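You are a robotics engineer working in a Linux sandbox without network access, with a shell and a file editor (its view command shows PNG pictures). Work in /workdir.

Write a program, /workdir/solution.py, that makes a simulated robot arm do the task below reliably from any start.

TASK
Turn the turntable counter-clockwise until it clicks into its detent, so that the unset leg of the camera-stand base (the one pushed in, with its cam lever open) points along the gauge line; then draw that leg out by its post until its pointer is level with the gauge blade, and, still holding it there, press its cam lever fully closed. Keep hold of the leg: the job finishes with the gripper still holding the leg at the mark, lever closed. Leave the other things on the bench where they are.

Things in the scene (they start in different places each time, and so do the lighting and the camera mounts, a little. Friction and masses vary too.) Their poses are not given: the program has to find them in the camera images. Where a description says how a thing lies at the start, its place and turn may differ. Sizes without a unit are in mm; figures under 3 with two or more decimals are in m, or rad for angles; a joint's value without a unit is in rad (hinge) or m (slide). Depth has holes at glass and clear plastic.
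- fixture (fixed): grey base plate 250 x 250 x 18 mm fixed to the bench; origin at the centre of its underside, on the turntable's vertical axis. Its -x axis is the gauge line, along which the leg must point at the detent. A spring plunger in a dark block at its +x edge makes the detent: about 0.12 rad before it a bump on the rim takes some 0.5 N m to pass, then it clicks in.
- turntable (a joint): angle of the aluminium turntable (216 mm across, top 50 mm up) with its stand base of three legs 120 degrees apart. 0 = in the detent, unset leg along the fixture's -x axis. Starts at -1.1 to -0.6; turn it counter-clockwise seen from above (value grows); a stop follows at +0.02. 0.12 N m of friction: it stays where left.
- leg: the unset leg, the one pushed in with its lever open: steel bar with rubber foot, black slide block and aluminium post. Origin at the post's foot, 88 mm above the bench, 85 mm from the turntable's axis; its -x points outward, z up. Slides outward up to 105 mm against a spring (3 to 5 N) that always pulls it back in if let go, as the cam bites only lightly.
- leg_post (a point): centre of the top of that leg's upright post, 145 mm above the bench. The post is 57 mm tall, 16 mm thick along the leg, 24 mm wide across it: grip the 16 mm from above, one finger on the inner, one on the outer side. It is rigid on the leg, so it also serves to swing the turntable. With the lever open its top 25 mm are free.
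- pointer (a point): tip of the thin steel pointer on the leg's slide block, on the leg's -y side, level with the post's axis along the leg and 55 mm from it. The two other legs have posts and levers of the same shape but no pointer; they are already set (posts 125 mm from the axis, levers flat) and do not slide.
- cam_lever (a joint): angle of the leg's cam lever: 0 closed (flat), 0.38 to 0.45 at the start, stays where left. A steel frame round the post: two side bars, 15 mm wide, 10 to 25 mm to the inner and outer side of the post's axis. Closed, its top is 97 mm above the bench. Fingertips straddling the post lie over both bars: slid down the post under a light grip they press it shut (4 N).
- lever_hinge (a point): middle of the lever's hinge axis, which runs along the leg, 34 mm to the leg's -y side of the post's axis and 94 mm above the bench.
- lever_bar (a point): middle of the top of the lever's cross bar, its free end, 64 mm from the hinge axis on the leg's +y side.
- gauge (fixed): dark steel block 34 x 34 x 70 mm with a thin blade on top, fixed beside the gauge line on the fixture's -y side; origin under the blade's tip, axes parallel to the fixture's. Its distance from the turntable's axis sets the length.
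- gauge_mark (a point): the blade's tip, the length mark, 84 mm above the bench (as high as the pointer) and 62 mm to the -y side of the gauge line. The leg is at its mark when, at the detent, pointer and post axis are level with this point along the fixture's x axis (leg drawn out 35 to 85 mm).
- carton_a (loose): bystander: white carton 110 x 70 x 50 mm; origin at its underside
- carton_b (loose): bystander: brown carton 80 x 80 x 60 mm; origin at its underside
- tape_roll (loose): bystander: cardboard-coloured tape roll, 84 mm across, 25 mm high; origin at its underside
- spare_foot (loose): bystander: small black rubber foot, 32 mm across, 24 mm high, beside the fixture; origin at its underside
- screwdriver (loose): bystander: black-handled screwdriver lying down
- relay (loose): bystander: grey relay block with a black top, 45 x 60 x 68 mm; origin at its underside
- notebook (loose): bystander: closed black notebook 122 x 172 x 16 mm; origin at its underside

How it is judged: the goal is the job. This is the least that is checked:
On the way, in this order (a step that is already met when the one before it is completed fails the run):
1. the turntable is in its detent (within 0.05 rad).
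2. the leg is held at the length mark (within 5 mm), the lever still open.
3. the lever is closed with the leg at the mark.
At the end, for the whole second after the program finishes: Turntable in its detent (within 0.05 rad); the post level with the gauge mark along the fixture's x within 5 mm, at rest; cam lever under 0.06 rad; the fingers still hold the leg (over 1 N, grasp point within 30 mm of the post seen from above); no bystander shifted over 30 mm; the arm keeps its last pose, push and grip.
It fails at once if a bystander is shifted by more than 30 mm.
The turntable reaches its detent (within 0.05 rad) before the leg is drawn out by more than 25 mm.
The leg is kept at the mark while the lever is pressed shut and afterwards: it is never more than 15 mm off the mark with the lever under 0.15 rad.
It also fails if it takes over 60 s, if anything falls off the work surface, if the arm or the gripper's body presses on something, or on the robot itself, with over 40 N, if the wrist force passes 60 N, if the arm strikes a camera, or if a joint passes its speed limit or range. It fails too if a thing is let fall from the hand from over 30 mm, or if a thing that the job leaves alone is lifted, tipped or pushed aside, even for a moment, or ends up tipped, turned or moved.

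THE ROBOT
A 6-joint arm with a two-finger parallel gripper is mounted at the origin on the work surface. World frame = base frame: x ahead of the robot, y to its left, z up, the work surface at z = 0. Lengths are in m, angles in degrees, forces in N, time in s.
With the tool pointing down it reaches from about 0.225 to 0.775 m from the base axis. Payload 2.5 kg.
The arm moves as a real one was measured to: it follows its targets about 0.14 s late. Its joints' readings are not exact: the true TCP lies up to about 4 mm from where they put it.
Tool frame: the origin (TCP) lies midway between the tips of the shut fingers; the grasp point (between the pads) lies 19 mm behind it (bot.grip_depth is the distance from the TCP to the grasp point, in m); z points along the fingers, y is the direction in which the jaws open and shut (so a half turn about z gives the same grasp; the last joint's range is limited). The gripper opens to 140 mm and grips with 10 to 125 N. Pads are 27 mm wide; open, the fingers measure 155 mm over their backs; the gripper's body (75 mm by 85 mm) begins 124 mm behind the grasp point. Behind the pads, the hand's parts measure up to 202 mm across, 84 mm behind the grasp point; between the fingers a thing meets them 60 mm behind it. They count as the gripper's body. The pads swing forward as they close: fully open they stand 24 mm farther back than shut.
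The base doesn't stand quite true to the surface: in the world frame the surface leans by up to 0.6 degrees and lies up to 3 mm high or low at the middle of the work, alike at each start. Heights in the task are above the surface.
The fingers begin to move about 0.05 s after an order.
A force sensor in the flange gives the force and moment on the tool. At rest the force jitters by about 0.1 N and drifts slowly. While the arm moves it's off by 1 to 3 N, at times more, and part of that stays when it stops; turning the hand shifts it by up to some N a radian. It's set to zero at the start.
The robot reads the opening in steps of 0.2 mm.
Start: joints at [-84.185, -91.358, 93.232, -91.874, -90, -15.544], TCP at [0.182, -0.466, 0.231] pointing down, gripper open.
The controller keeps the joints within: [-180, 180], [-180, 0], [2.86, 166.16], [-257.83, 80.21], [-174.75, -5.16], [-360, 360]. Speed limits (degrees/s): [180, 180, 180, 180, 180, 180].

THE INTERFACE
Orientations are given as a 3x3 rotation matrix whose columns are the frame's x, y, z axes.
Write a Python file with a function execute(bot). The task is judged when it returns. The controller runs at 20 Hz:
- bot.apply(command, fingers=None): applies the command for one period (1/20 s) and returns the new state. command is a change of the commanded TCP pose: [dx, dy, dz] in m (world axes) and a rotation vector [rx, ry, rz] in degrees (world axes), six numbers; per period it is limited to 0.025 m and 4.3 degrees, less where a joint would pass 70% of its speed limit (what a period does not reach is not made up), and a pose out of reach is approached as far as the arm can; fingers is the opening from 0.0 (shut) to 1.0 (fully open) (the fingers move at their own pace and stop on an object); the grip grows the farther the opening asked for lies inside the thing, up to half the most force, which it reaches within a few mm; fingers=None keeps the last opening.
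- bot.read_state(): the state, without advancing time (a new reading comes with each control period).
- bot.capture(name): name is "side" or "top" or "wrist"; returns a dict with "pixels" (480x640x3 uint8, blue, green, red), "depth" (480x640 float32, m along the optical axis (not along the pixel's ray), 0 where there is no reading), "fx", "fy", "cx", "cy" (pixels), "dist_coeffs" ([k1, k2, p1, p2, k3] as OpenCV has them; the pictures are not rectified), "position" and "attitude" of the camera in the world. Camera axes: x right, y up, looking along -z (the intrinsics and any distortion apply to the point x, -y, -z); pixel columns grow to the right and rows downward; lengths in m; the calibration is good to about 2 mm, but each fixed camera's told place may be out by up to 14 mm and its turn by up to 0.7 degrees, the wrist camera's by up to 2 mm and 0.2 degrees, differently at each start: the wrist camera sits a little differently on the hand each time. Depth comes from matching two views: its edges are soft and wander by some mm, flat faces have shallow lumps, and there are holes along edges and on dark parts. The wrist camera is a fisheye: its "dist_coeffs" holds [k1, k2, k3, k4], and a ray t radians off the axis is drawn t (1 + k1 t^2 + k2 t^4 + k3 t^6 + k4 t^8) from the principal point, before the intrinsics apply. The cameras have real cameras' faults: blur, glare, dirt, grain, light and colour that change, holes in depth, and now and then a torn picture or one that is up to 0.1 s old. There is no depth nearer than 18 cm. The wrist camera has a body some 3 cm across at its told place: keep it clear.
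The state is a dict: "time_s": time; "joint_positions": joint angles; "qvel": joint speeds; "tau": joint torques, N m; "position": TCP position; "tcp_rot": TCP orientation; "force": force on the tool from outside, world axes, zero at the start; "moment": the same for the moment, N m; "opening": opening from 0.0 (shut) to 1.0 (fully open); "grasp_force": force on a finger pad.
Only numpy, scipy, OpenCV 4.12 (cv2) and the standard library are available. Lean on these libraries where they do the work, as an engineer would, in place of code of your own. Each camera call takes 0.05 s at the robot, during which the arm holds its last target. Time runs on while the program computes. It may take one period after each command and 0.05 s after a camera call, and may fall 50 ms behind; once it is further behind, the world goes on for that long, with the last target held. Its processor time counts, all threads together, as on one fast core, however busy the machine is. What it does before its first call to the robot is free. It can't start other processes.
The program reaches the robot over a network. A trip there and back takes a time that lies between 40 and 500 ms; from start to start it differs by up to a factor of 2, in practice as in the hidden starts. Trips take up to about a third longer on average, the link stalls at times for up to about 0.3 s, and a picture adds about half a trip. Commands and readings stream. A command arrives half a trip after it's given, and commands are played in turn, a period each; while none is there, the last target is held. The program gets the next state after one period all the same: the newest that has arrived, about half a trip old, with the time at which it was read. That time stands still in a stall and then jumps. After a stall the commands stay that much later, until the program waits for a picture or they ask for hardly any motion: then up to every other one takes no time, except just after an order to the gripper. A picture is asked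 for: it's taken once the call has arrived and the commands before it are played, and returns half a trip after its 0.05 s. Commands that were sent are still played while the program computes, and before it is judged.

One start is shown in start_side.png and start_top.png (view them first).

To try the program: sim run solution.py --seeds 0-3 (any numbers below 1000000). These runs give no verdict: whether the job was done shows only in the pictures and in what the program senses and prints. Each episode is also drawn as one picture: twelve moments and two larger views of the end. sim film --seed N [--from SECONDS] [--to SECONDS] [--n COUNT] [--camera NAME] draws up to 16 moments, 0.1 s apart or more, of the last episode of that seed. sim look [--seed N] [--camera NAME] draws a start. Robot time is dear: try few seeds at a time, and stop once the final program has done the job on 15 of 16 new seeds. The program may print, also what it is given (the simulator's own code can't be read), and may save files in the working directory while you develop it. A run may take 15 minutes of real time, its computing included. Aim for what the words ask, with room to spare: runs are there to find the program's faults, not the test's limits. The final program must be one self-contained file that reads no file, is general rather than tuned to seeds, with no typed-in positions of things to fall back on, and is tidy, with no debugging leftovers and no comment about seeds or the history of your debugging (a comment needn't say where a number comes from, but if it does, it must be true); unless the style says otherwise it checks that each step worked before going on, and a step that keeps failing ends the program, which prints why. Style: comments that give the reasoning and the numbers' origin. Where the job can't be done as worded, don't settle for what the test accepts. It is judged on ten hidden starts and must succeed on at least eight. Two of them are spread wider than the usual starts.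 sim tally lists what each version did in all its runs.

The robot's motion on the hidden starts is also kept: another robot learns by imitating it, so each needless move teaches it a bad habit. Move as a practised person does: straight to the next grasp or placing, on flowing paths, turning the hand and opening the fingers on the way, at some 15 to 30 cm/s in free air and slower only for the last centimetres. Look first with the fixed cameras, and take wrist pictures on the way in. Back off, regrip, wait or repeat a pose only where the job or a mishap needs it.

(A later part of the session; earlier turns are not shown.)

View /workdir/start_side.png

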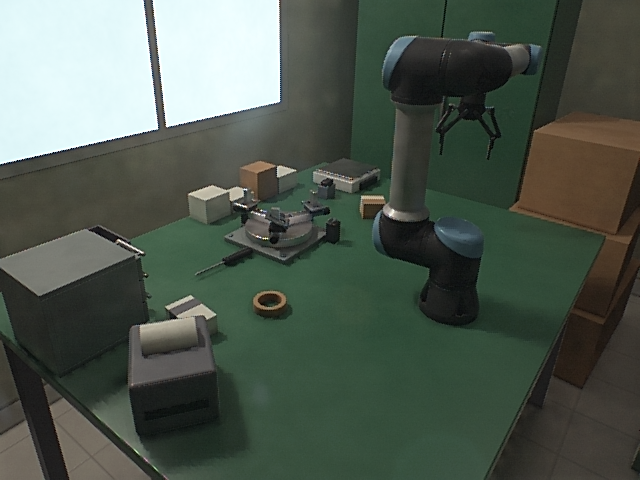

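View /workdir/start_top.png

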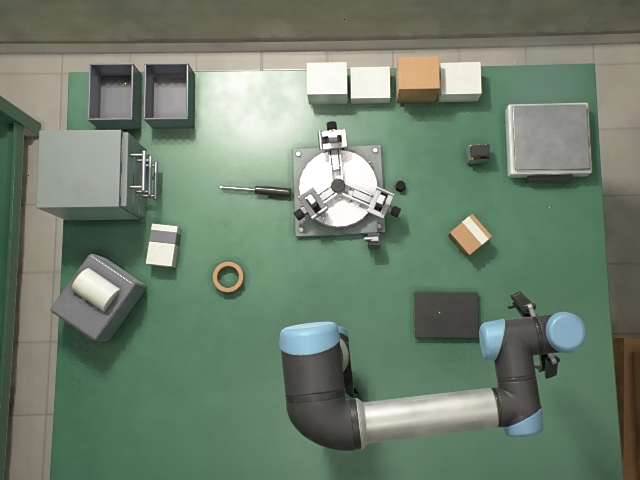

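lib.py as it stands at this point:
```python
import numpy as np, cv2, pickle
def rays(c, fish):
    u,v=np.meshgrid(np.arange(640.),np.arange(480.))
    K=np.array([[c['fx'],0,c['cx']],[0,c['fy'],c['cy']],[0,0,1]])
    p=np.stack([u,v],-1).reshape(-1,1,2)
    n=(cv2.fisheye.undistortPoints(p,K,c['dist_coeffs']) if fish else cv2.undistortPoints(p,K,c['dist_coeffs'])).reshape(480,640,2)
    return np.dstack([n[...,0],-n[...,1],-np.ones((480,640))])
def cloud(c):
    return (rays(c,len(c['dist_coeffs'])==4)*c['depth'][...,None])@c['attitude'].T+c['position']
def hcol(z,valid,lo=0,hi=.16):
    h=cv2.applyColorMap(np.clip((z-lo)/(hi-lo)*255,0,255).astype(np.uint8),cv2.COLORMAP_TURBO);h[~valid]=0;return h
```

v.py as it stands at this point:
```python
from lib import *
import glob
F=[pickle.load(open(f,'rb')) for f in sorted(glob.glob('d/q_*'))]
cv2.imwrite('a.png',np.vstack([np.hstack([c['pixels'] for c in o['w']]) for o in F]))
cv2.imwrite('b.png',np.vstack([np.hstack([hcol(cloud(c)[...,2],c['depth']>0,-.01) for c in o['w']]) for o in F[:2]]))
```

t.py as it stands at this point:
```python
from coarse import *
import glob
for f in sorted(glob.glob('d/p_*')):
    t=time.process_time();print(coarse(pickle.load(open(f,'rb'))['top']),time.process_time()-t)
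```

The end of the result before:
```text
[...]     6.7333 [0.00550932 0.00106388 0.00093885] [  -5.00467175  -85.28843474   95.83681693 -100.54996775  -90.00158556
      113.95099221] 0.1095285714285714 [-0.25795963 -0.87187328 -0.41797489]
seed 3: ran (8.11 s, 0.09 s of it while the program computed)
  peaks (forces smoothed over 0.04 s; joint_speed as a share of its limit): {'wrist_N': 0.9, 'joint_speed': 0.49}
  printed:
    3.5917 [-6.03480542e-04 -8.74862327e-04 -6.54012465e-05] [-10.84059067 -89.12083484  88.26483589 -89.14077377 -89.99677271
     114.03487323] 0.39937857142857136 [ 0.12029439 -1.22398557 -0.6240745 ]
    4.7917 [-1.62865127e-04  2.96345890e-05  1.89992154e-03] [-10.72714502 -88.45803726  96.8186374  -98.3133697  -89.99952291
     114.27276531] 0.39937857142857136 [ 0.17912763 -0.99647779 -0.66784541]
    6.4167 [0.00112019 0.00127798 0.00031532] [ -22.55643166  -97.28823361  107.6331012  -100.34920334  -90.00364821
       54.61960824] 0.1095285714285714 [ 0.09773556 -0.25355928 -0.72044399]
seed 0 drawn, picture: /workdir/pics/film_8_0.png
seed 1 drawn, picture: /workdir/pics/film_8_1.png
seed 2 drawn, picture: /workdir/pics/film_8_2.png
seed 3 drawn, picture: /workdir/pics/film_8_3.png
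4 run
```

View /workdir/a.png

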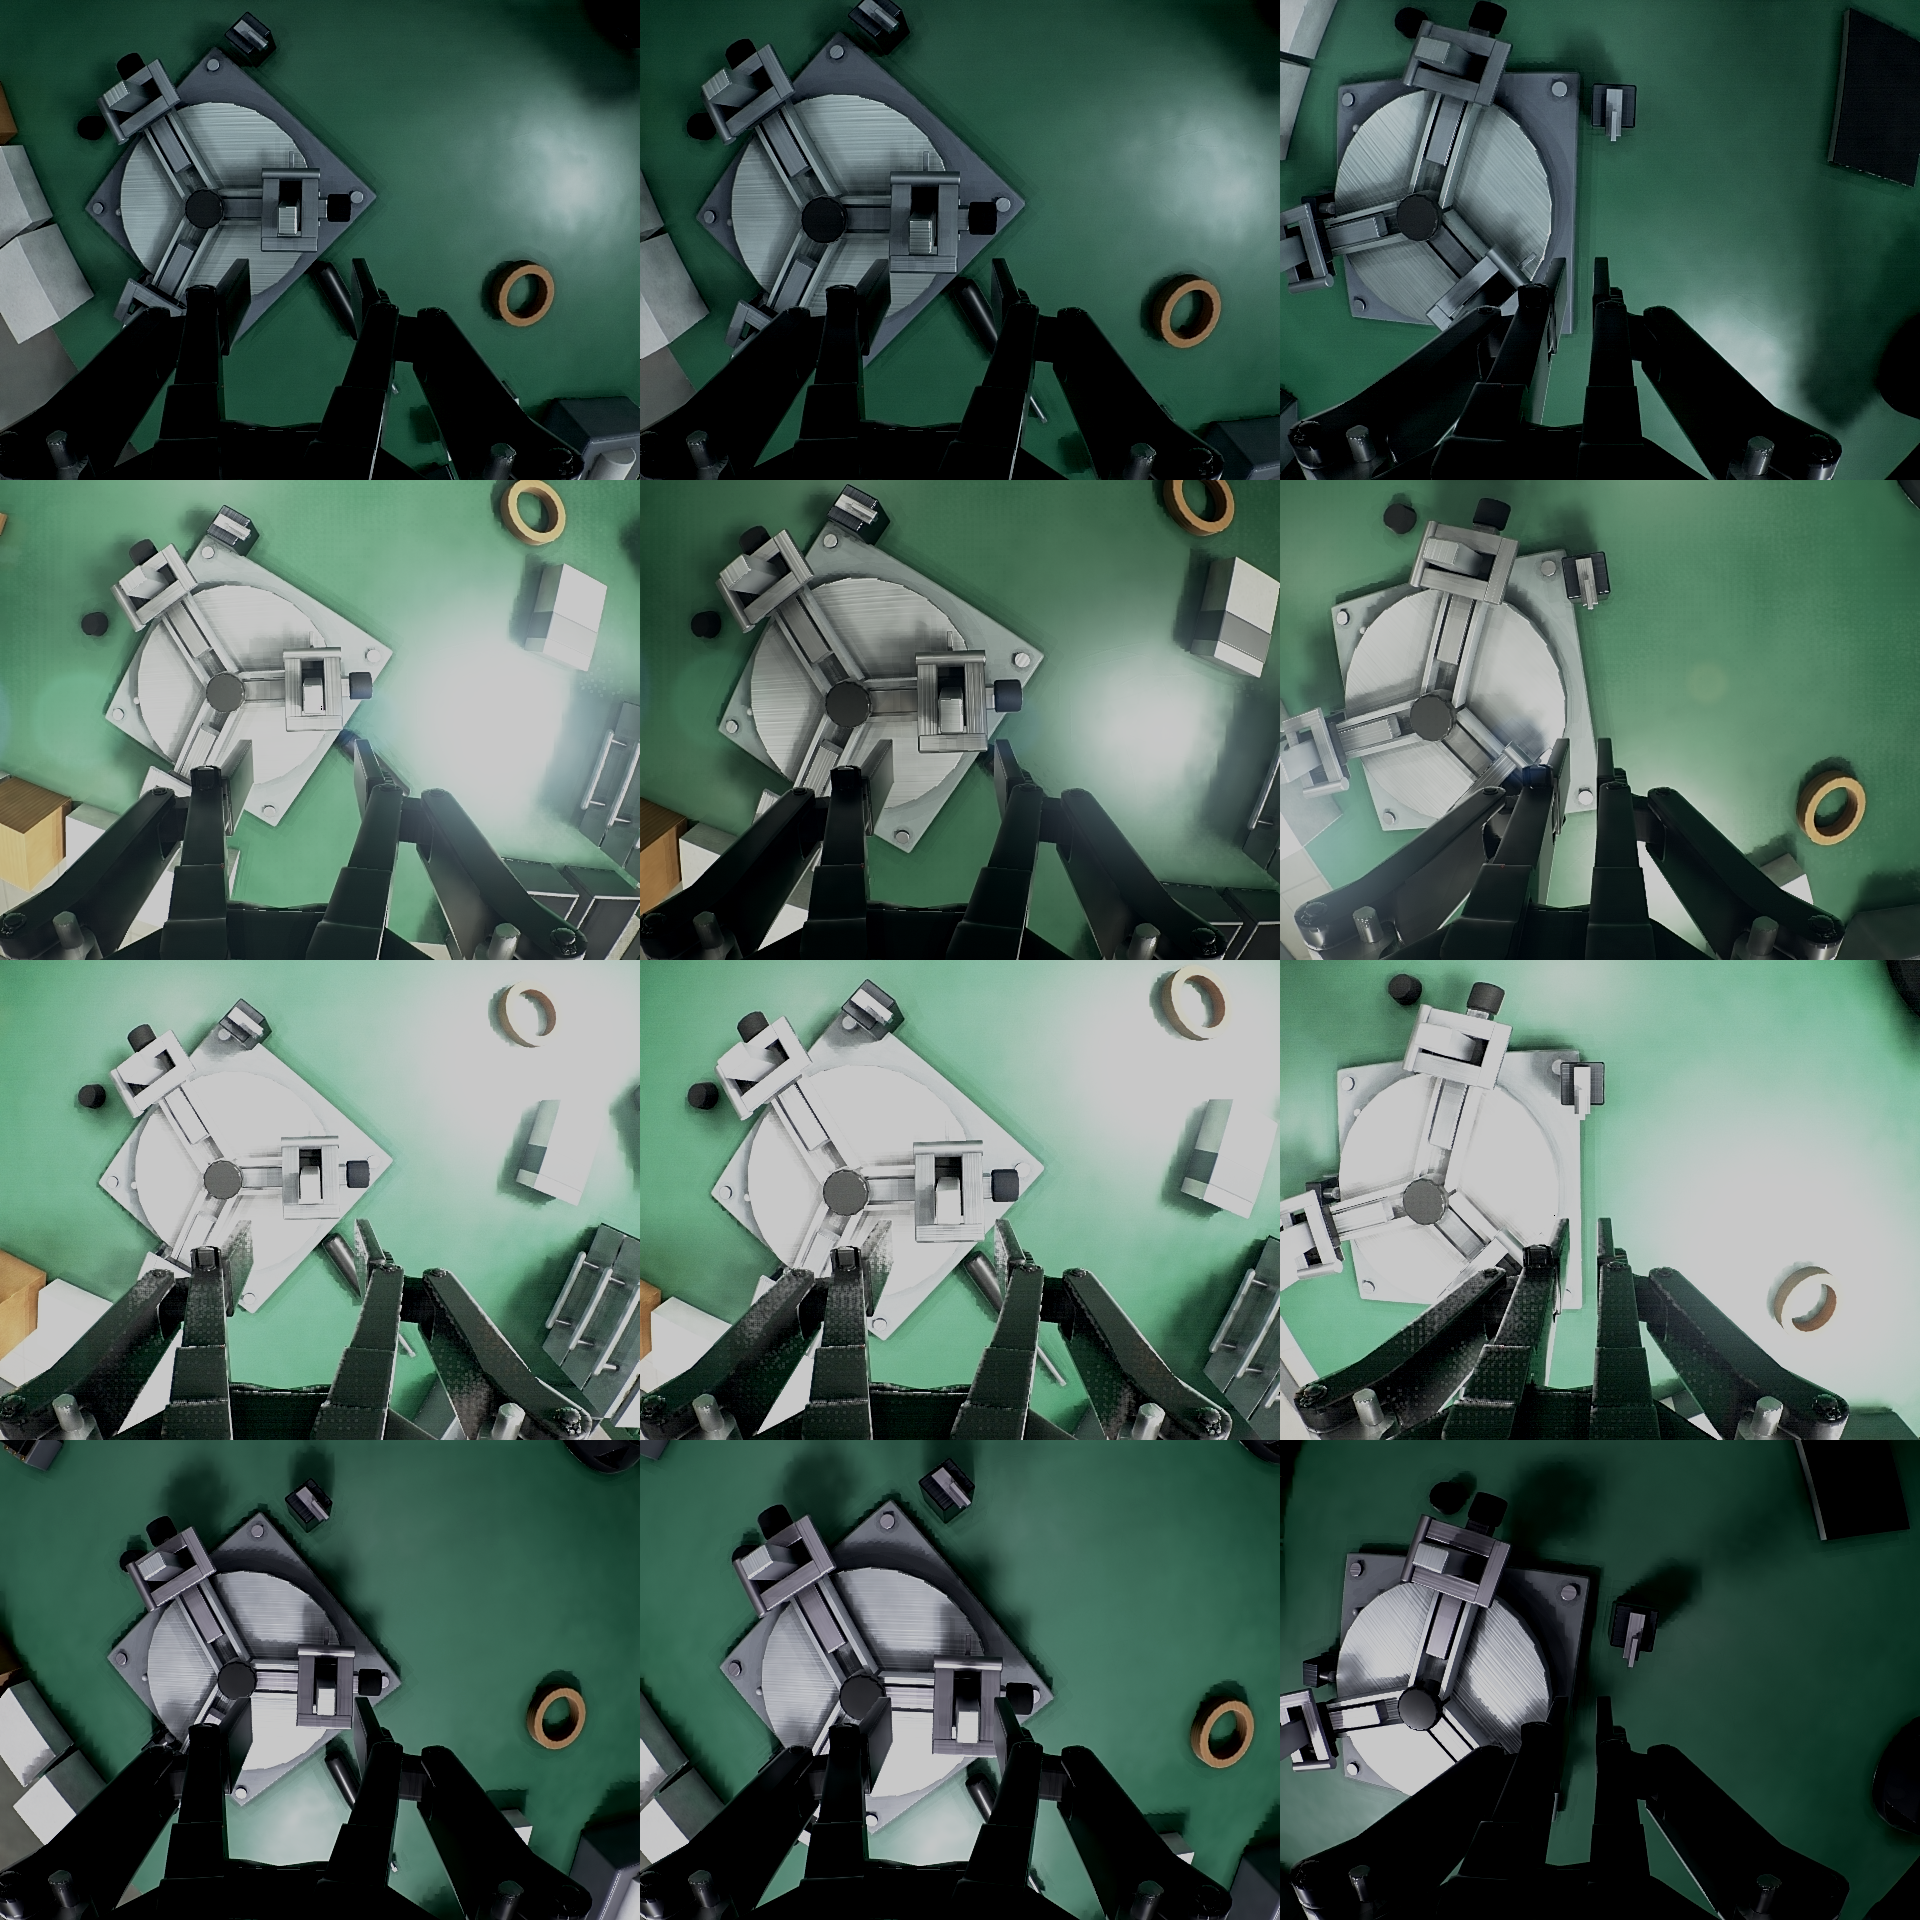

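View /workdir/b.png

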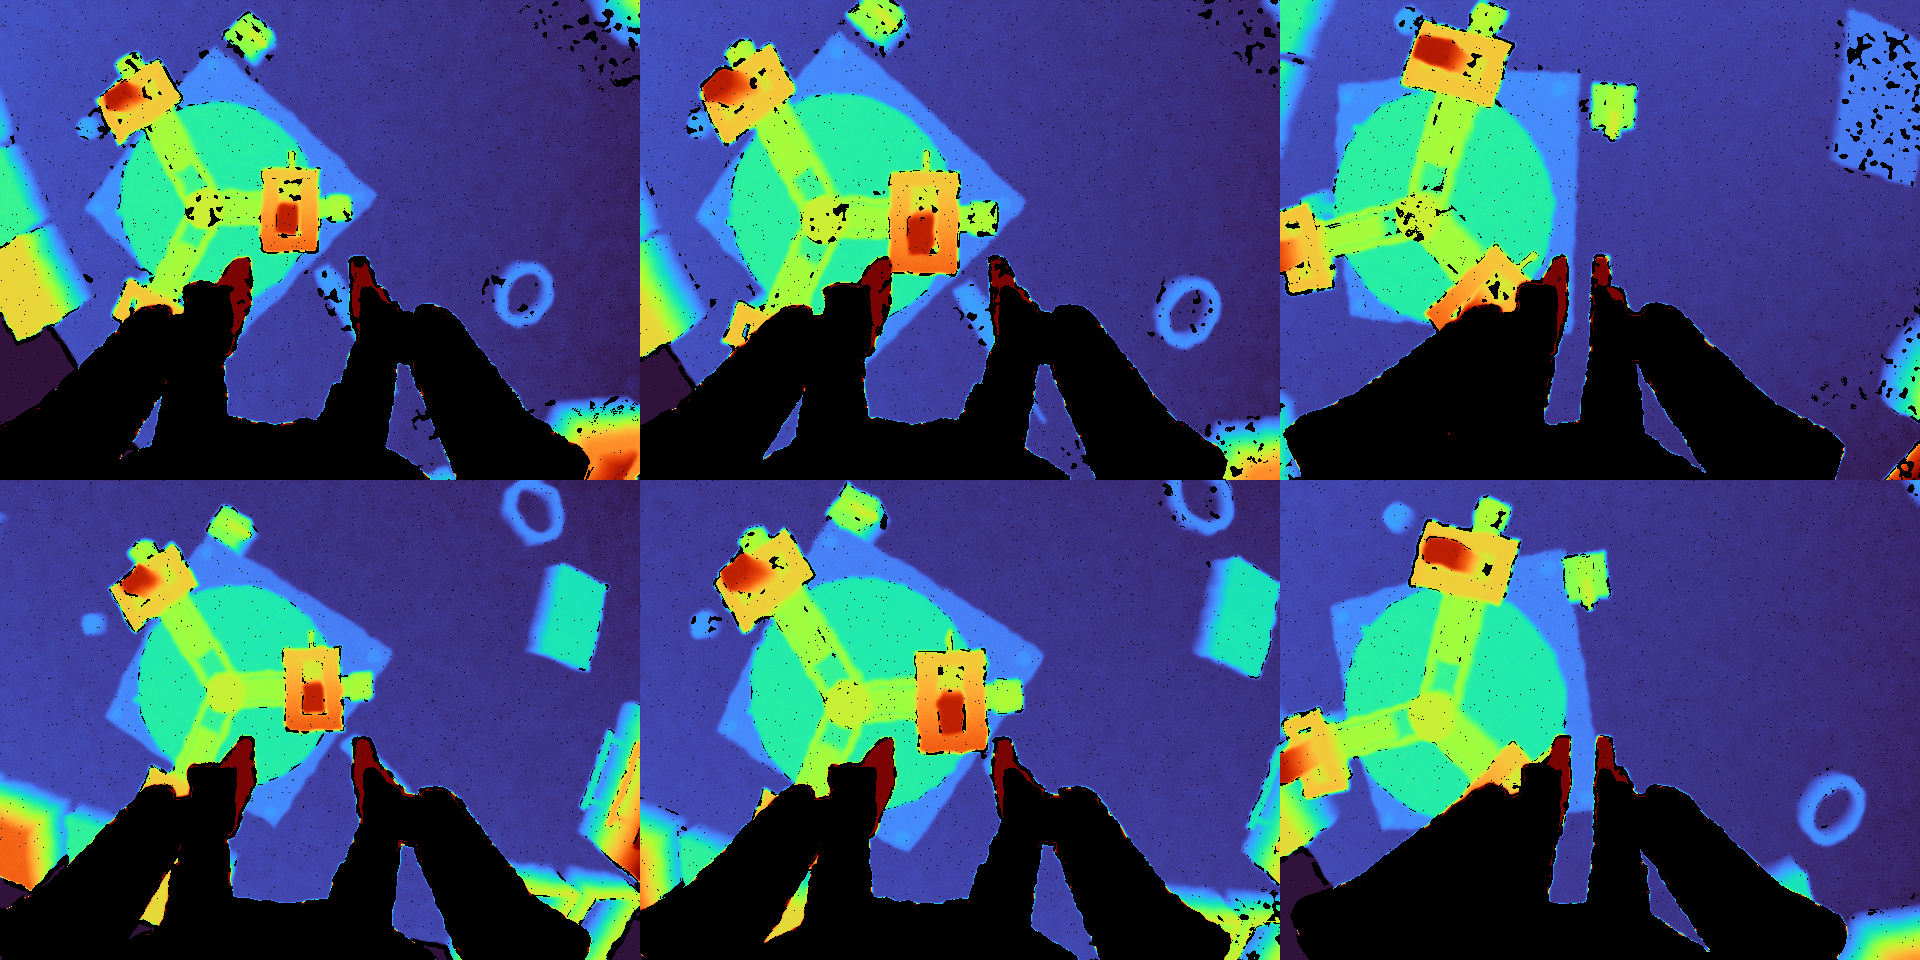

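```bash
cd /workdir; cat > v.py <<'E'
from lib import *
import glob
np.set_printoptions(precision=4,suppress=True,linewidth=150)
F=[pickle.load(open(f,'rb')) for f in sorted(glob.glob('d/q_*'))]
ims=[]
for o in F:
  a,cc=o['c']
  for i,c in enumerate(o['w']):
    ok=c['depth']>0;P=cloud(c)[ok];col=c['pixels'][ok]
    A=np.c_[P[:,:2]-cc,np.ones(len(P))];h=P[:,2];near=np.hypot(*A[:,:2].T)<.35
    for t in (.02,.01,.005,.003,.003):
        k=(abs(h)<t)&near;w=np.linalg.lstsq(A[k],P[k,2],rcond=None)[0];h=P[:,2]-A@w
    k2=(abs(h-.05)<.005)&(np.hypot(*A[:,:2].T)<.12)
    print(np.degrees(w[:2]),w[2]*1e3,'rms',h[k].std()*1e3,'disc',np.median(h[k2])*1e3,'camtilt',np.degrees(w[:2]@c['attitude'][:2,:2]),c['position'])
    if i==1:
        u=A[:,:2]@[np.cos(a),np.sin(a)];v=A[:,:2]@[-np.sin(a),np.cos(a)]
        im=np.zeros((900,900,3),np.uint8);x=(u*2000+450).astype(int);y=(-v*2000+400).astype(int);k=(x>=0)&(x<898)&(y>=0)&(y<898)&(h<.155)
        idx=np.nonzero(k)[0];idx=idx[np.argsort(h[idx])];cl=hcol(h[:,None],np.ones((len(h),1),bool))[:,0]
        for j in idx: im[y[j]:y[j]+2,x[j]:x[j]+2]=cl[j]
        ims.append(im)
cv2.imwrite('a.png',np.vstack([np.hstack(ims[:2]),np.hstack(ims[2:])]))
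rows=[]
for o,(x,y) in zip(F,[(335,110),(307,98),(303,125),(353,188)]):
    c=o['w'][2];sl=np.s_[y-40:y+40,x-40:x+40]
    rows.append(np.vstack([cv2.resize(a[sl],None,fx=6,fy=6,interpolation=cv2.INTER_NEAREST) for a in (c['pixels'],hcol(cloud(c)[...,2],c['depth']>0,.06,.095))]))
cv2.imwrite('b.png',np.hstack(rows))
E
python3 v.py
```

View /workdir/a.png

View /workdir/b.png

```text
[ 0.7172 -0.2707] 1.3757474519392576 rms 0.9611622009736 disc 50.1156210690591 camtilt [-0.7644 -0.0563] [0.504  0.0355 0.4749]
[ 0.728  -0.2717] 1.5101309422671232 rms 0.8888888193894385 disc 50.075761768042376 camtilt [-0.7746 -0.0602] [0.5041 0.0356 0.41  ]
[ 0.6372 -0.3395] 1.525786152414391 rms 0.8657586274676822 disc 50.05820034632836 camtilt [-0.448   0.5532] [ 0.5114 -0.0652  0.3949]
[ 0.6779 -0.2017] 0.30508386264795356 rms 0.9520177293024338 disc 50.11742362637032 camtilt [-0.3704 -0.5889] [0.5568 0.0981 0.4749]
[ 0.6743 -0.2004] 0.4919986851515559 rms 0.8781356038791007 disc 50.13107796188509 camtilt [-0.3681 -0.586 ] [0.5568 0.0981 0.4101]
[ 0.5741 -0.2728] 0.8109233368028844 rms 0.8670287022543746 disc 50.08215378853565 camtilt [-0.6355 -0.011 ] [0.4843 0.0278 0.395 ]
[ 0.7974 -0.4   ] 4.1427935043223405 rms 0.9477696436933047 disc 49.83554999843317 camtilt [-0.6489 -0.5984] [0.5257 0.1146 0.4748]
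[ 0.795 -0.406] 3.9427263722685497 rms 0.8777975880641428 disc 49.840373134334286 camtilt [-0.6534 -0.5946] [0.5258 0.1147 0.41  ]
[ 0.8102 -0.3255] 4.3622717910324065 rms 0.8646220133609653 disc 49.820322256534446 camtilt [-0.8731  0.008 ] [0.4597 0.0382 0.3949]
[ 0.746  -0.3393] 2.726704932652707 rms 0.957553736895997 disc 50.04325355476488 camtilt [-0.8057 -0.1466] [ 0.4666 -0.0139  0.4749]
[ 0.7475 -0.3367] 2.768935335841515 rms 0.8774581012123782 disc 49.97974960278437 camtilt [-0.8054 -0.1497] [ 0.4666 -0.0139  0.41  ]
[ 0.6604 -0.3532] 2.812624911592864 rms 0.8713205242786606 disc 50.01753761835731 camtilt [-0.5585  0.4875] [ 0.4563 -0.1145  0.3949]
```

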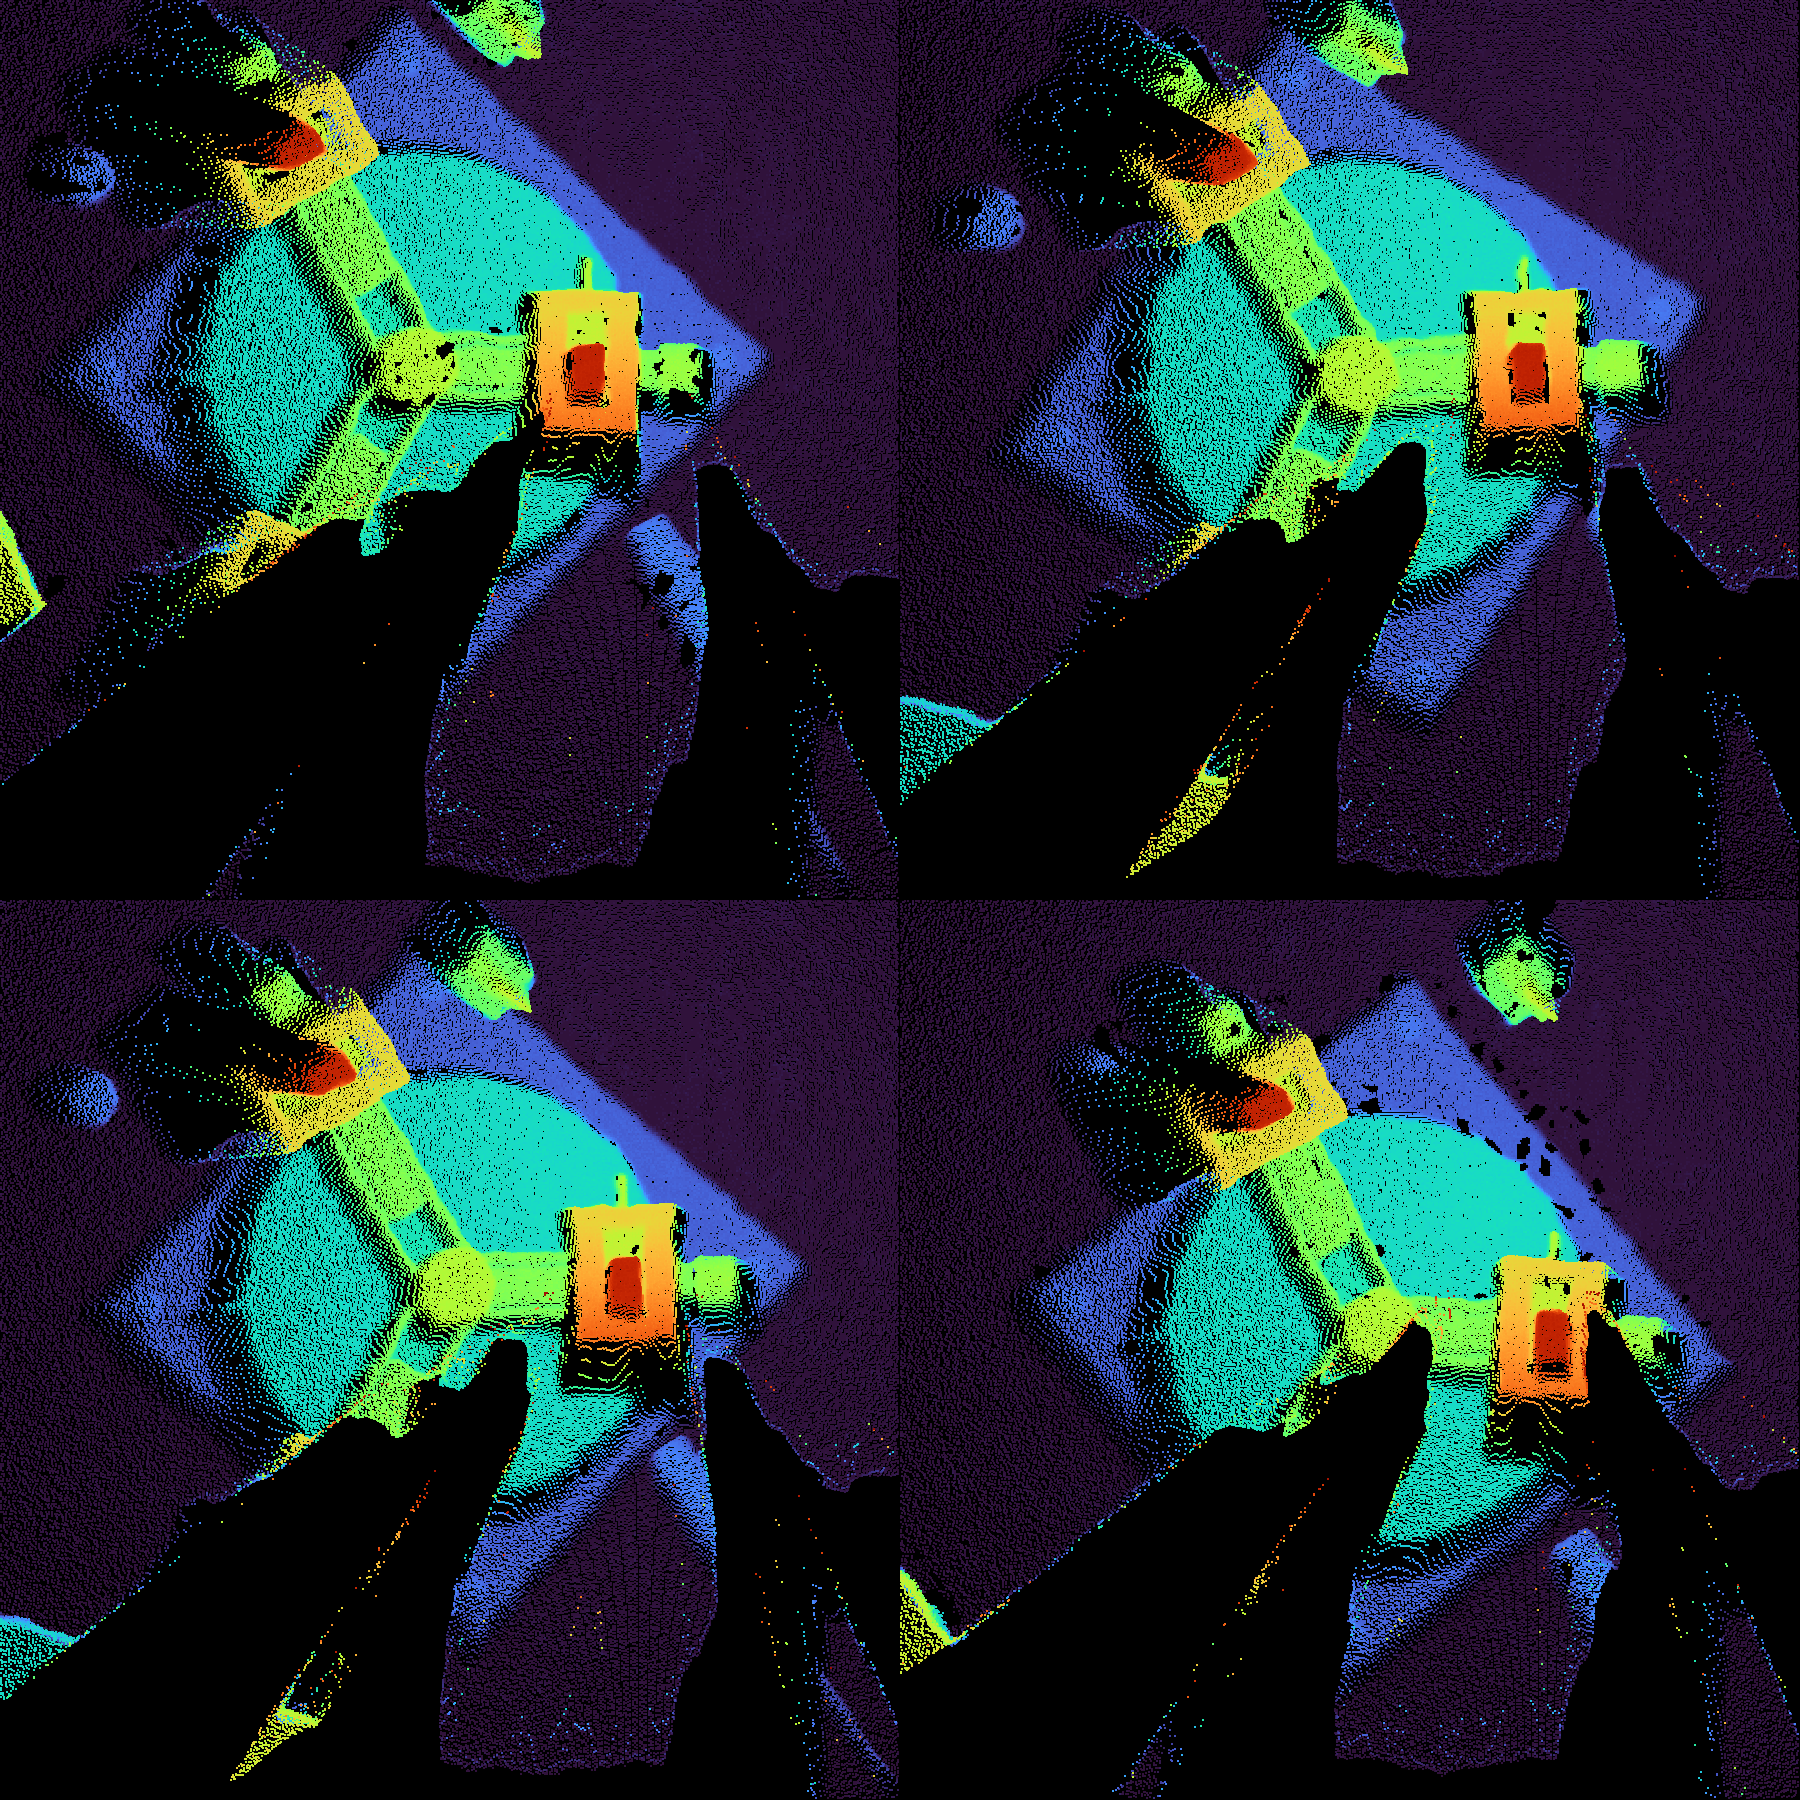

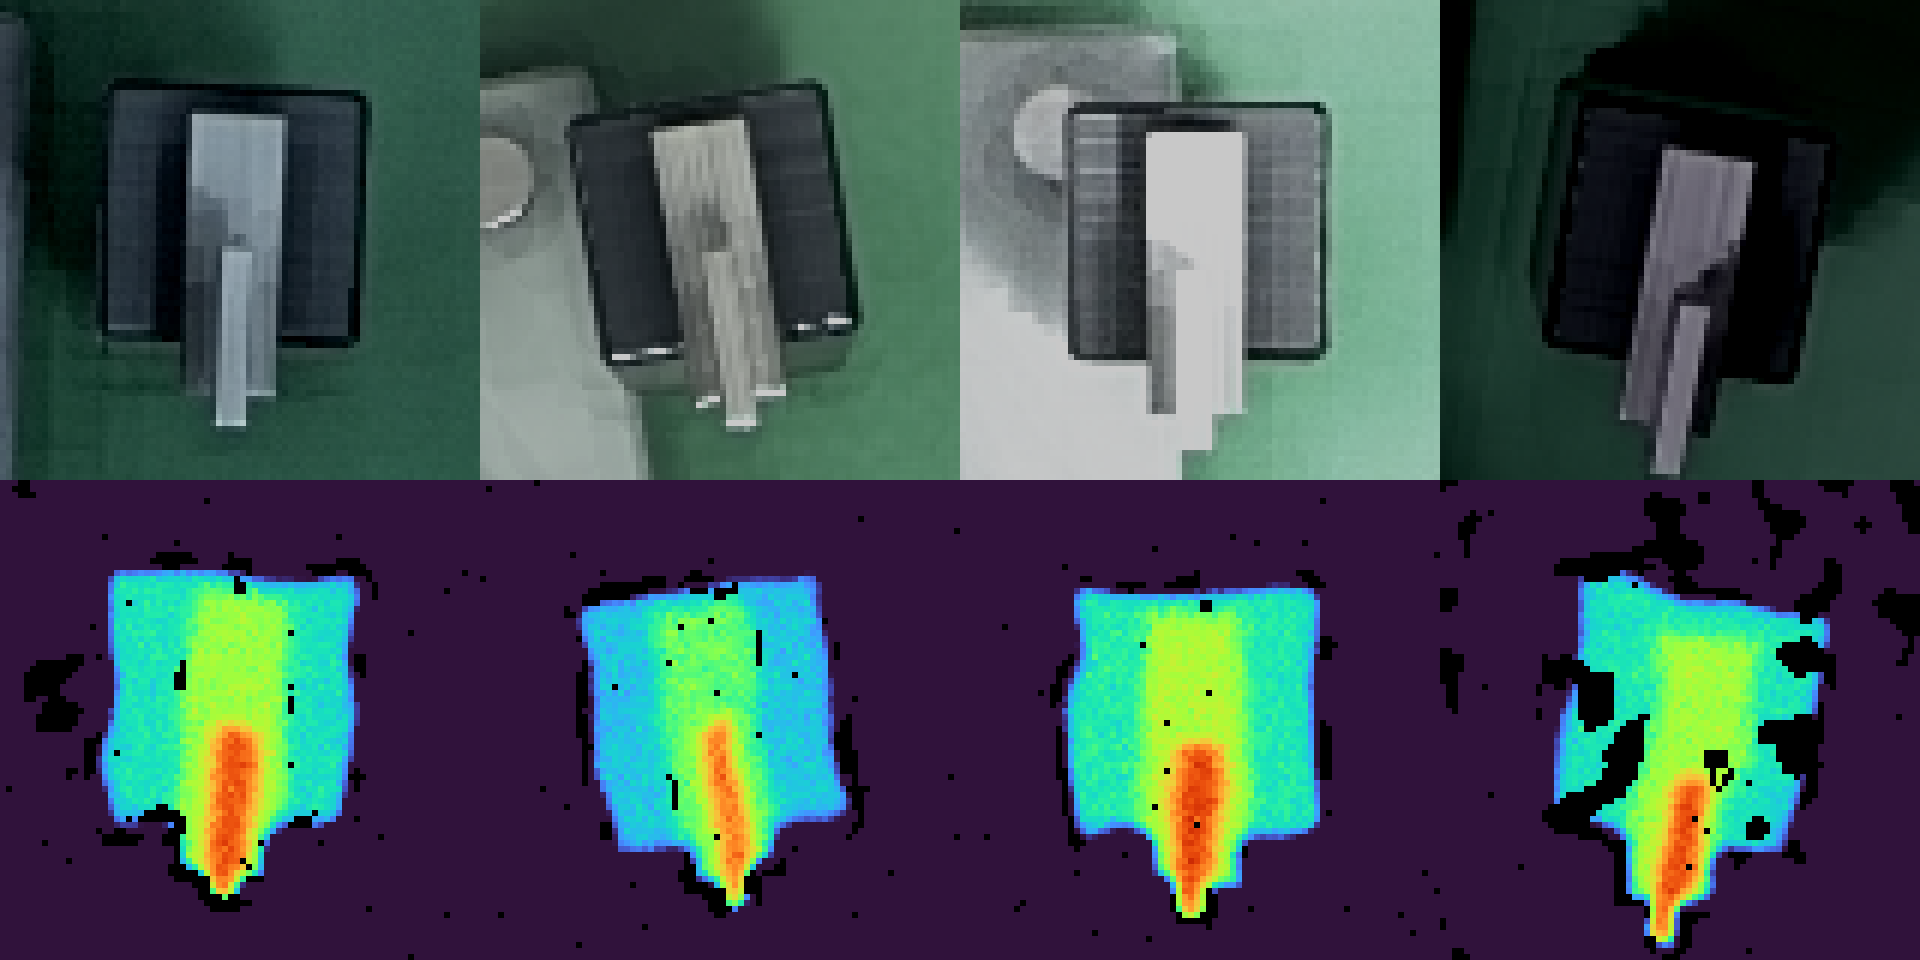

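```bash
cd /workdir; cat > vis.py <<'E'
from typing import NamedTuple
import cv2
import numpy as np
from scipy import ndimage
from scipy.optimize import least_squares
from scipy.spatial.transform import Rotation

MM = 1e-3
PLATE_HALF, PLATE_TOP = 125 * MM, 18 * MM
DISC_RADIUS, DISC_TOP = 108 * MM, 50 * MM
POST_IN, POST_SET, POST_TOP = 85 * MM, 125 * MM, 145 * MM
LEVER_HALF, LEVER_TOP = 25 * MM, 97 * MM
GAUGE_HALF, GAUGE_TOP = 17 * MM, 70 * MM
THIRD = 2*np.pi/3
RAIL_HALF, RAIL_TOP = 17.5*MM, 76*MM
HINGE_EDGE=38*MM
GAUGE_SIDE=90*MM

def spin(angle):
    return Rotation.from_rotvec([0, 0, angle]).as_matrix()

class Bench(NamedTuple):
    origin: np.ndarray
    axes: np.ndarray

class Stand(NamedTuple):
    x: float
    y: float
    leg: float
    line: float
    post: float
    mark: float
    def point(self, angle, out, side, height):
        return np.array([self.x, self.y, 0]) + spin(angle) @ [out, side, height]
    def local(self, angle, points):
        return ((points - [self.x, self.y, 0]) @ spin(angle)).T

def fit_bench(points):
    points = points[(abs(points[:, 2]) < 0.06) & (points[:, 0] > 0.2) & (np.hypot(*points[:, :2].T) < 0.9)][::7]
    design = np.c_[points[:, :2], np.ones(len(points))]
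    above = points[:, 2] - np.percentile(points[:, 2], 40)
    for band in (20 * MM, 10 * MM, 6*MM):
        flat = abs(above) < band
        plane = np.linalg.lstsq(design[flat], points[flat, 2], rcond=None)[0]
        above = points[:, 2] - design @ plane
    lean = Rotation.align_vectors([[-plane[0], -plane[1], 1]], [[0, 0, 1]])[0]
    return Bench(np.array([0, 0, plane[2]]), lean.as_matrix())

class View:
    def __init__(self, shot, bench=None):
        self.lens = cv2.fisheye if len(shot["dist_coeffs"]) == 4 else cv2
        self.matrix = np.array([[shot["fx"], 0, shot["cx"]], [0, shot["fy"], shot["cy"]], [0, 0, 1]])
        self.distortion = np.asarray(shot["dist_coeffs"], float)
        depth = shot["depth"]
        rows, cols = np.nonzero(depth > 0)
        rays = self.lens.undistortPoints(np.c_[cols, rows].astype(float)[:, None], self.matrix, self.distortion)[:, 0]
        attitude = np.asarray(shot["attitude"]) * [1, -1, -1]
        world = (np.c_[rays, np.ones(len(rays))] * depth[rows, cols, None]) @ attitude.T + shot["position"]
        self.bench = bench or fit_bench(world)
        self.points = (world - self.bench.origin) @ self.bench.axes
        self.eye = (shot["position"] - self.bench.origin) @ self.bench.axes
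        self.attitude = self.bench.axes.T @ attitude
        heights = np.zeros(depth.shape, np.float32)
        heights[rows, cols] = self.points[:, 2]
        weight = cv2.GaussianBlur((depth > 0).astype(np.float32), (0, 0), 1.0)
        filled = cv2.GaussianBlur(heights, (0, 0), 1.0) / np.where(weight > 0.05, weight, np.nan)
        self.heights = np.where(depth > 0, heights, filled)

    def height_towards(self, points):
        seen = (points.reshape(-1, 1, 3) - self.eye) @ self.attitude
        pixels = self.lens.projectPoints(seen, np.zeros(3), np.zeros(3), self.matrix, self.distortion)[0][:, 0]
        return ndimage.map_coordinates(self.heights, pixels.T[::-1], order=1, cval=np.nan).reshape(points.shape[:-1])

def outline(stand):
    rows, parts = [], []
    def add(part, angle, places, normals, top, level):
        turn = spin(angle)[:2, :2].T
        block = np.empty((len(places), 6))
        block[:, :2] = places @ turn + [stand.x, stand.y]
        block[:, 2:4] = normals @ turn
        block[:, 4:] = top, level
        rows.append(block); parts.extend([part] * len(places))
    def edge(part, angle, middle, normal, half, top, level):
        along = np.linspace(-half, half, int(half / (1.5 * MM)))
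        add(part, angle, middle + np.outer(along, [-normal[1], normal[0]]), np.array(normal), top, level)
    ring = np.linspace(0, 2 * np.pi, 220, endpoint=False)
    ring = np.c_[np.cos(ring), np.sin(ring)]
    add("disc", 0, DISC_RADIUS * ring, ring, DISC_TOP, 34 * MM)
    for n in ((1, 0), (-1, 0), (0, 1), (0, -1)):
        n=np.array(n)
        edge("plate%s"%n, stand.line, PLATE_HALF * n, n, PLATE_HALF - 8 * MM, PLATE_TOP, 9 * MM)
        if n[1]>=0: edge("gauge%s"%n, stand.line, GAUGE_HALF * n + [stand.mark, GAUGE_SIDE], n, GAUGE_HALF - 3 * MM, GAUGE_TOP, 42 * MM)
    for k, post in enumerate((stand.post, POST_SET, POST_SET)):
        angle = stand.leg + k * THIRD
        for sign in (1, -1):
            edge("rail%d%d"%(k,sign), angle, [45*MM if k==0 else 60 * MM, sign * RAIL_HALF], [0, sign], 12*MM if k==0 else 28 * MM, RAIL_TOP, 63 * MM)
            edge("lever%d%d"%(k,sign), angle, [post + sign * LEVER_HALF, 25 * MM], [sign, 0], 6 * MM, LEVER_TOP, 70 * MM)
            edge("hinge%d"%k, angle, [post + sign * 15*MM, HINGE_EDGE], [0,1], 7 * MM, LEVER_TOP, 70 * MM)
    return np.vstack(rows), np.array(parts)

def find_edges(view, model, reach):
    place, normal, top, level = model[:, :2], model[:, 2:4], model[:, 4], model[:, 5]
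    wall_seen = np.sum((view.eye[:2] - place) * normal, axis=1) > 0
    wall_seen &= top<LEVER_TOP
    steps = np.arange(-reach, reach, 0.5 * MM)
    probes = np.empty((len(model), len(steps), 3))
    probes[..., :2] = place[:, None] + steps[:, None] * normal[:, None]
    probes[..., 2] = np.where(wall_seen, level, top)[:, None]
    heights = view.height_towards(probes)
    over = heights - level[:, None]
    drops = (over[:, :-1] >= 0) & (over[:, 1:] < 0)
    offset = steps[np.argmin(np.where(drops, abs(steps[:-1]), np.inf), axis=1)] + 0.25 * MM
    found = place + offset[:, None] * normal
    inside = view.height_towards(np.c_[found - 4 * MM * normal, top])
    return found, drops.any(axis=1) & (abs(inside - top) < 9 * MM)

def refine(view, stand, reaches=(12 * MM, 6 * MM, 4 * MM)):
    for reach in reaches:
        found, good = find_edges(view, outline(stand)[0], reach)
        def misfit(values):
            model = outline(Stand(*values))[0]
            return np.r_[np.sum((found - model[:, :2]) * model[:, 2:4], axis=1)[good], .01*(values-stand)]/MM
        stand = Stand(*least_squares(misfit, stand, loss="soft_l1", f_scale=1, x_scale='jac', ftol=1e-3).x)
    model, parts = outline(stand)
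    return stand, parts[good], np.sum((found - model[:, :2]) * model[:, 2:4], axis=1)[good]

def survey(view, rough):
    pts=view.points
    out, side, h = rough.local(rough.leg, pts)
    top = pts[(np.hypot(out - POST_IN, side) < 70 * MM) & (abs(h - POST_TOP) < 5 * MM)]
    x, y, _ = np.median(top, axis=0) - spin(rough.leg) @ [POST_IN, 0, 0]
    stand = rough._replace(x=x, y=y)
    out, side, h = stand.local(stand.leg, pts)
    r=np.hypot(out, side)
    corners = (r > 140 * MM) & (r < 175 * MM) & (abs(h - PLATE_TOP) < 3 * MM)
    turn = (np.angle(-np.exp(4j * np.arctan2(side, out)[corners]).sum()) / 4) % (np.pi / 2)
    stand = stand._replace(line=stand.leg + turn)
    stand=refine(view,stand,(15*MM,))[0]
    out, side, h = stand.local(stand.line, pts)
    g = (abs(side - GAUGE_SIDE) < GAUGE_HALF) & (out > 90 * MM) & (out < 210 * MM) & (abs(h - GAUGE_TOP-2*MM) < 6 * MM)
    return refine(view,stand._replace(mark=np.median(out[g]),post=POST_IN),(8*MM,4*MM))
E
cat > t.py <<'E'
from vis import *
import glob,pickle,time,collections
np.set_printoptions(precision=4,suppress=True,linewidth=150)
R=collections.defaultdict(list)
for f in sorted(glob.glob('d/q_*')):
    o=pickle.load(open(f,'rb'));a,c=o['c']
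    for i,w in enumerate(o['w']):
        t=time.process_time();v=View(w);t1=time.process_time()
        s,p,r=survey(v,Stand(*c,a,a,.085,.145)) if i<2 else refine(v,s)
        u,vv,h=s.local(s.leg,v.points)
        print(np.array(s),len(r),r.std()*1e3,round(t1-t,2),round(time.process_time()-t1,2),np.median(h[(u>.03)&(u<.05)&(abs(vv-.013)<.002)]))
        for k in set(p):R[k].append((np.median(r[p==k])*1e3,(p==k).sum()))
for k in sorted(R): x=np.array(R[k]);print(k,np.round(x[:,0],1),x[:,1].mean().round())
E
OMP_NUM_THREADS=1 python3 t.py
```

```text
[0.629  0.0374 2.6939 3.5156 0.0844 0.1544] 488 1.0661696313908553 0.04 0.14 0.07206102540406623
[0.6291 0.0372 2.6951 3.514  0.084  0.1541] 463 0.9444343806254972 0.03 0.13 0.071970603452513
[0.6269 0.0382 2.6963 3.5149 0.0827 0.1539] 447 1.0342042222586894 0.03 0.09 0.07331578257954363
[0.6373 0.0251 1.8768 2.8275 0.0842 0.1398] 484 1.0000332625595814 0.03 0.14 0.07066275784335471
[0.6373 0.0254 1.8789 2.8252 0.0851 0.1393] 454 0.897939894072842 0.03 0.13 0.07308027654448751
[0.6358 0.0263 1.8699 2.8289 0.0823 0.1395] 410 0.9497798554878828 0.03 0.09 0.07345126544188837
[0.6193 0.0492 1.9514 2.7658 0.085  0.1277] 483 1.0590457888651321 0.03 0.15 0.07176390564686702
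[0.6195 0.0497 1.9468 2.7669 0.084  0.1281] 455 1.1476417674556558 0.03 0.13 0.07278873501068182
[0.6171 0.0503 1.9432 2.7637 0.0817 0.127 ] 441 1.1215525272703377 0.03 0.08 0.07305906619720984
[0.5822 0.0101 2.5001 3.2216 0.0844 0.1649] 458 1.0288423372276794 0.03 0.11 0.27115166897004395
[0.5822 0.0099 2.4958 3.2186 0.0856 0.1643] 437 1.0413657620486647 0.03 0.11 0.19759865036963964
[0.5807 0.0096 2.4951 3.2207 0.0856 0.1646] 357 1.0648439178245976 0.03 0.08 0.07326281822357267
disc [-0.3 -0.7 -0.7 -0.7 -0.8 -0.8 -1.3 -1.3 -1.3 -0.8 -0.8 -1.2] 130.0
gauge[-1  0] [-0.2 -0.3 -0.3 -0.3 -0.7 -0.7  0.2 -0.3 -0.8  0.2 -0.3 -0.2] 8.0
gauge[0 1] [-0.2 -0.7  0.2 -0.2  0.3 -0.3 -0.2 -0.2  0.3  0.2  0.7 -0.7] 8.0
gauge[1 0] [-0.3 -0.2 -0.7 -1.2 -0.3 -0.3  0.3 -0.2 -0.2  0.3 -0.7 -0.8] 8.0
hinge0 [1.8 1.5 3.3 1.  1.  3.2 1.3 2.3 2.7 2.2 1.8] 7.0
hinge1 [0.8 0.8 1.3 1.2 0.3 1.2 0.5 0.7 1.7 0.  0.8 1. ] 7.0
hinge2 [0.8 0.5 0.4 0.6] 8.0
lever0-1 [ 0.4  1.2 -0.   0.4  1.3  0.   1.7  0.4  0.   0.2  1.8] 3.0
lever01 [0.3 1.3 0.3 1.  0.8 0.3 0.1 1. ] 4.0
lever1-1 [-0.8  2.7  0.8 -0.8  1.  -0.2  1.5  1.3  1.2  1.7  1.8  1.5] 4.0
lever11 [ 0.3  1.3 -0.5  0.8 -1.   2.3  0. ] 3.0
lever21 [ 1.7  0.8  2.2  0.3  0.8 -0.2] 2.0
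plate[ 0 -1] [-0.8 -0.8 -0.8 -0.3 -0.3 -0.7 -1.3 -1.7 -1.3 -0.8 -1.2 -0.8] 49.0
plate[-1  0] [-1.8 -0.7 -0.7 -0.8  0.  -0.2 -0.7 -0.8 -2.2 -1.7 -1.  -0.7] 35.0
plate[0 1] [-1.2 -0.7 -0.3 -0.7 -0.7 -0.3 -0.7 -0.8 -0.7 -1.2 -0.8 -0.2] 45.0
plate[1 0] [-0.2 -0.3 -0.2  0.2  0.2 -0.3 -0.8 -0.2 -0.8 -0.8 -0.3 -0.8] 63.0
rail0-1 [-0.8 -1.  -1.  -0.3 -1.2 -0.5 -0.3 -2.3 -1.2 -0.2 -0.2 -2.2] 7.0
rail01 [-2.2 -1.7 -1.2 -0.2 -0.3 -1.3 -0.7 -0.7 -1.8 -0.5 -1.3 -1.8] 7.0
rail1-1 [-0.8 -0.3 -0.8 -0.2  0.2 -0.5 -0.3 -0.2 -1.2 -0.3 -0.3 -1.3] 16.0
rail11 [-1.  -1.7 -0.7 -1.3 -1.2 -0.8 -2.  -1.8 -1.  -1.7 -1.7 -1.7] 18.0
rail2-1 [-0.7 -0.3 -0.3 -0.2 -0.2 -0.3 -0.7  0.2  0.3 -0.2 -0.  -0.2] 14.0
rail21 [-0.8 -0.8 -0.7 -1.3 -0.8 -1.2 -1.3 -2.2 -1.3 -1.3] 14.0
```

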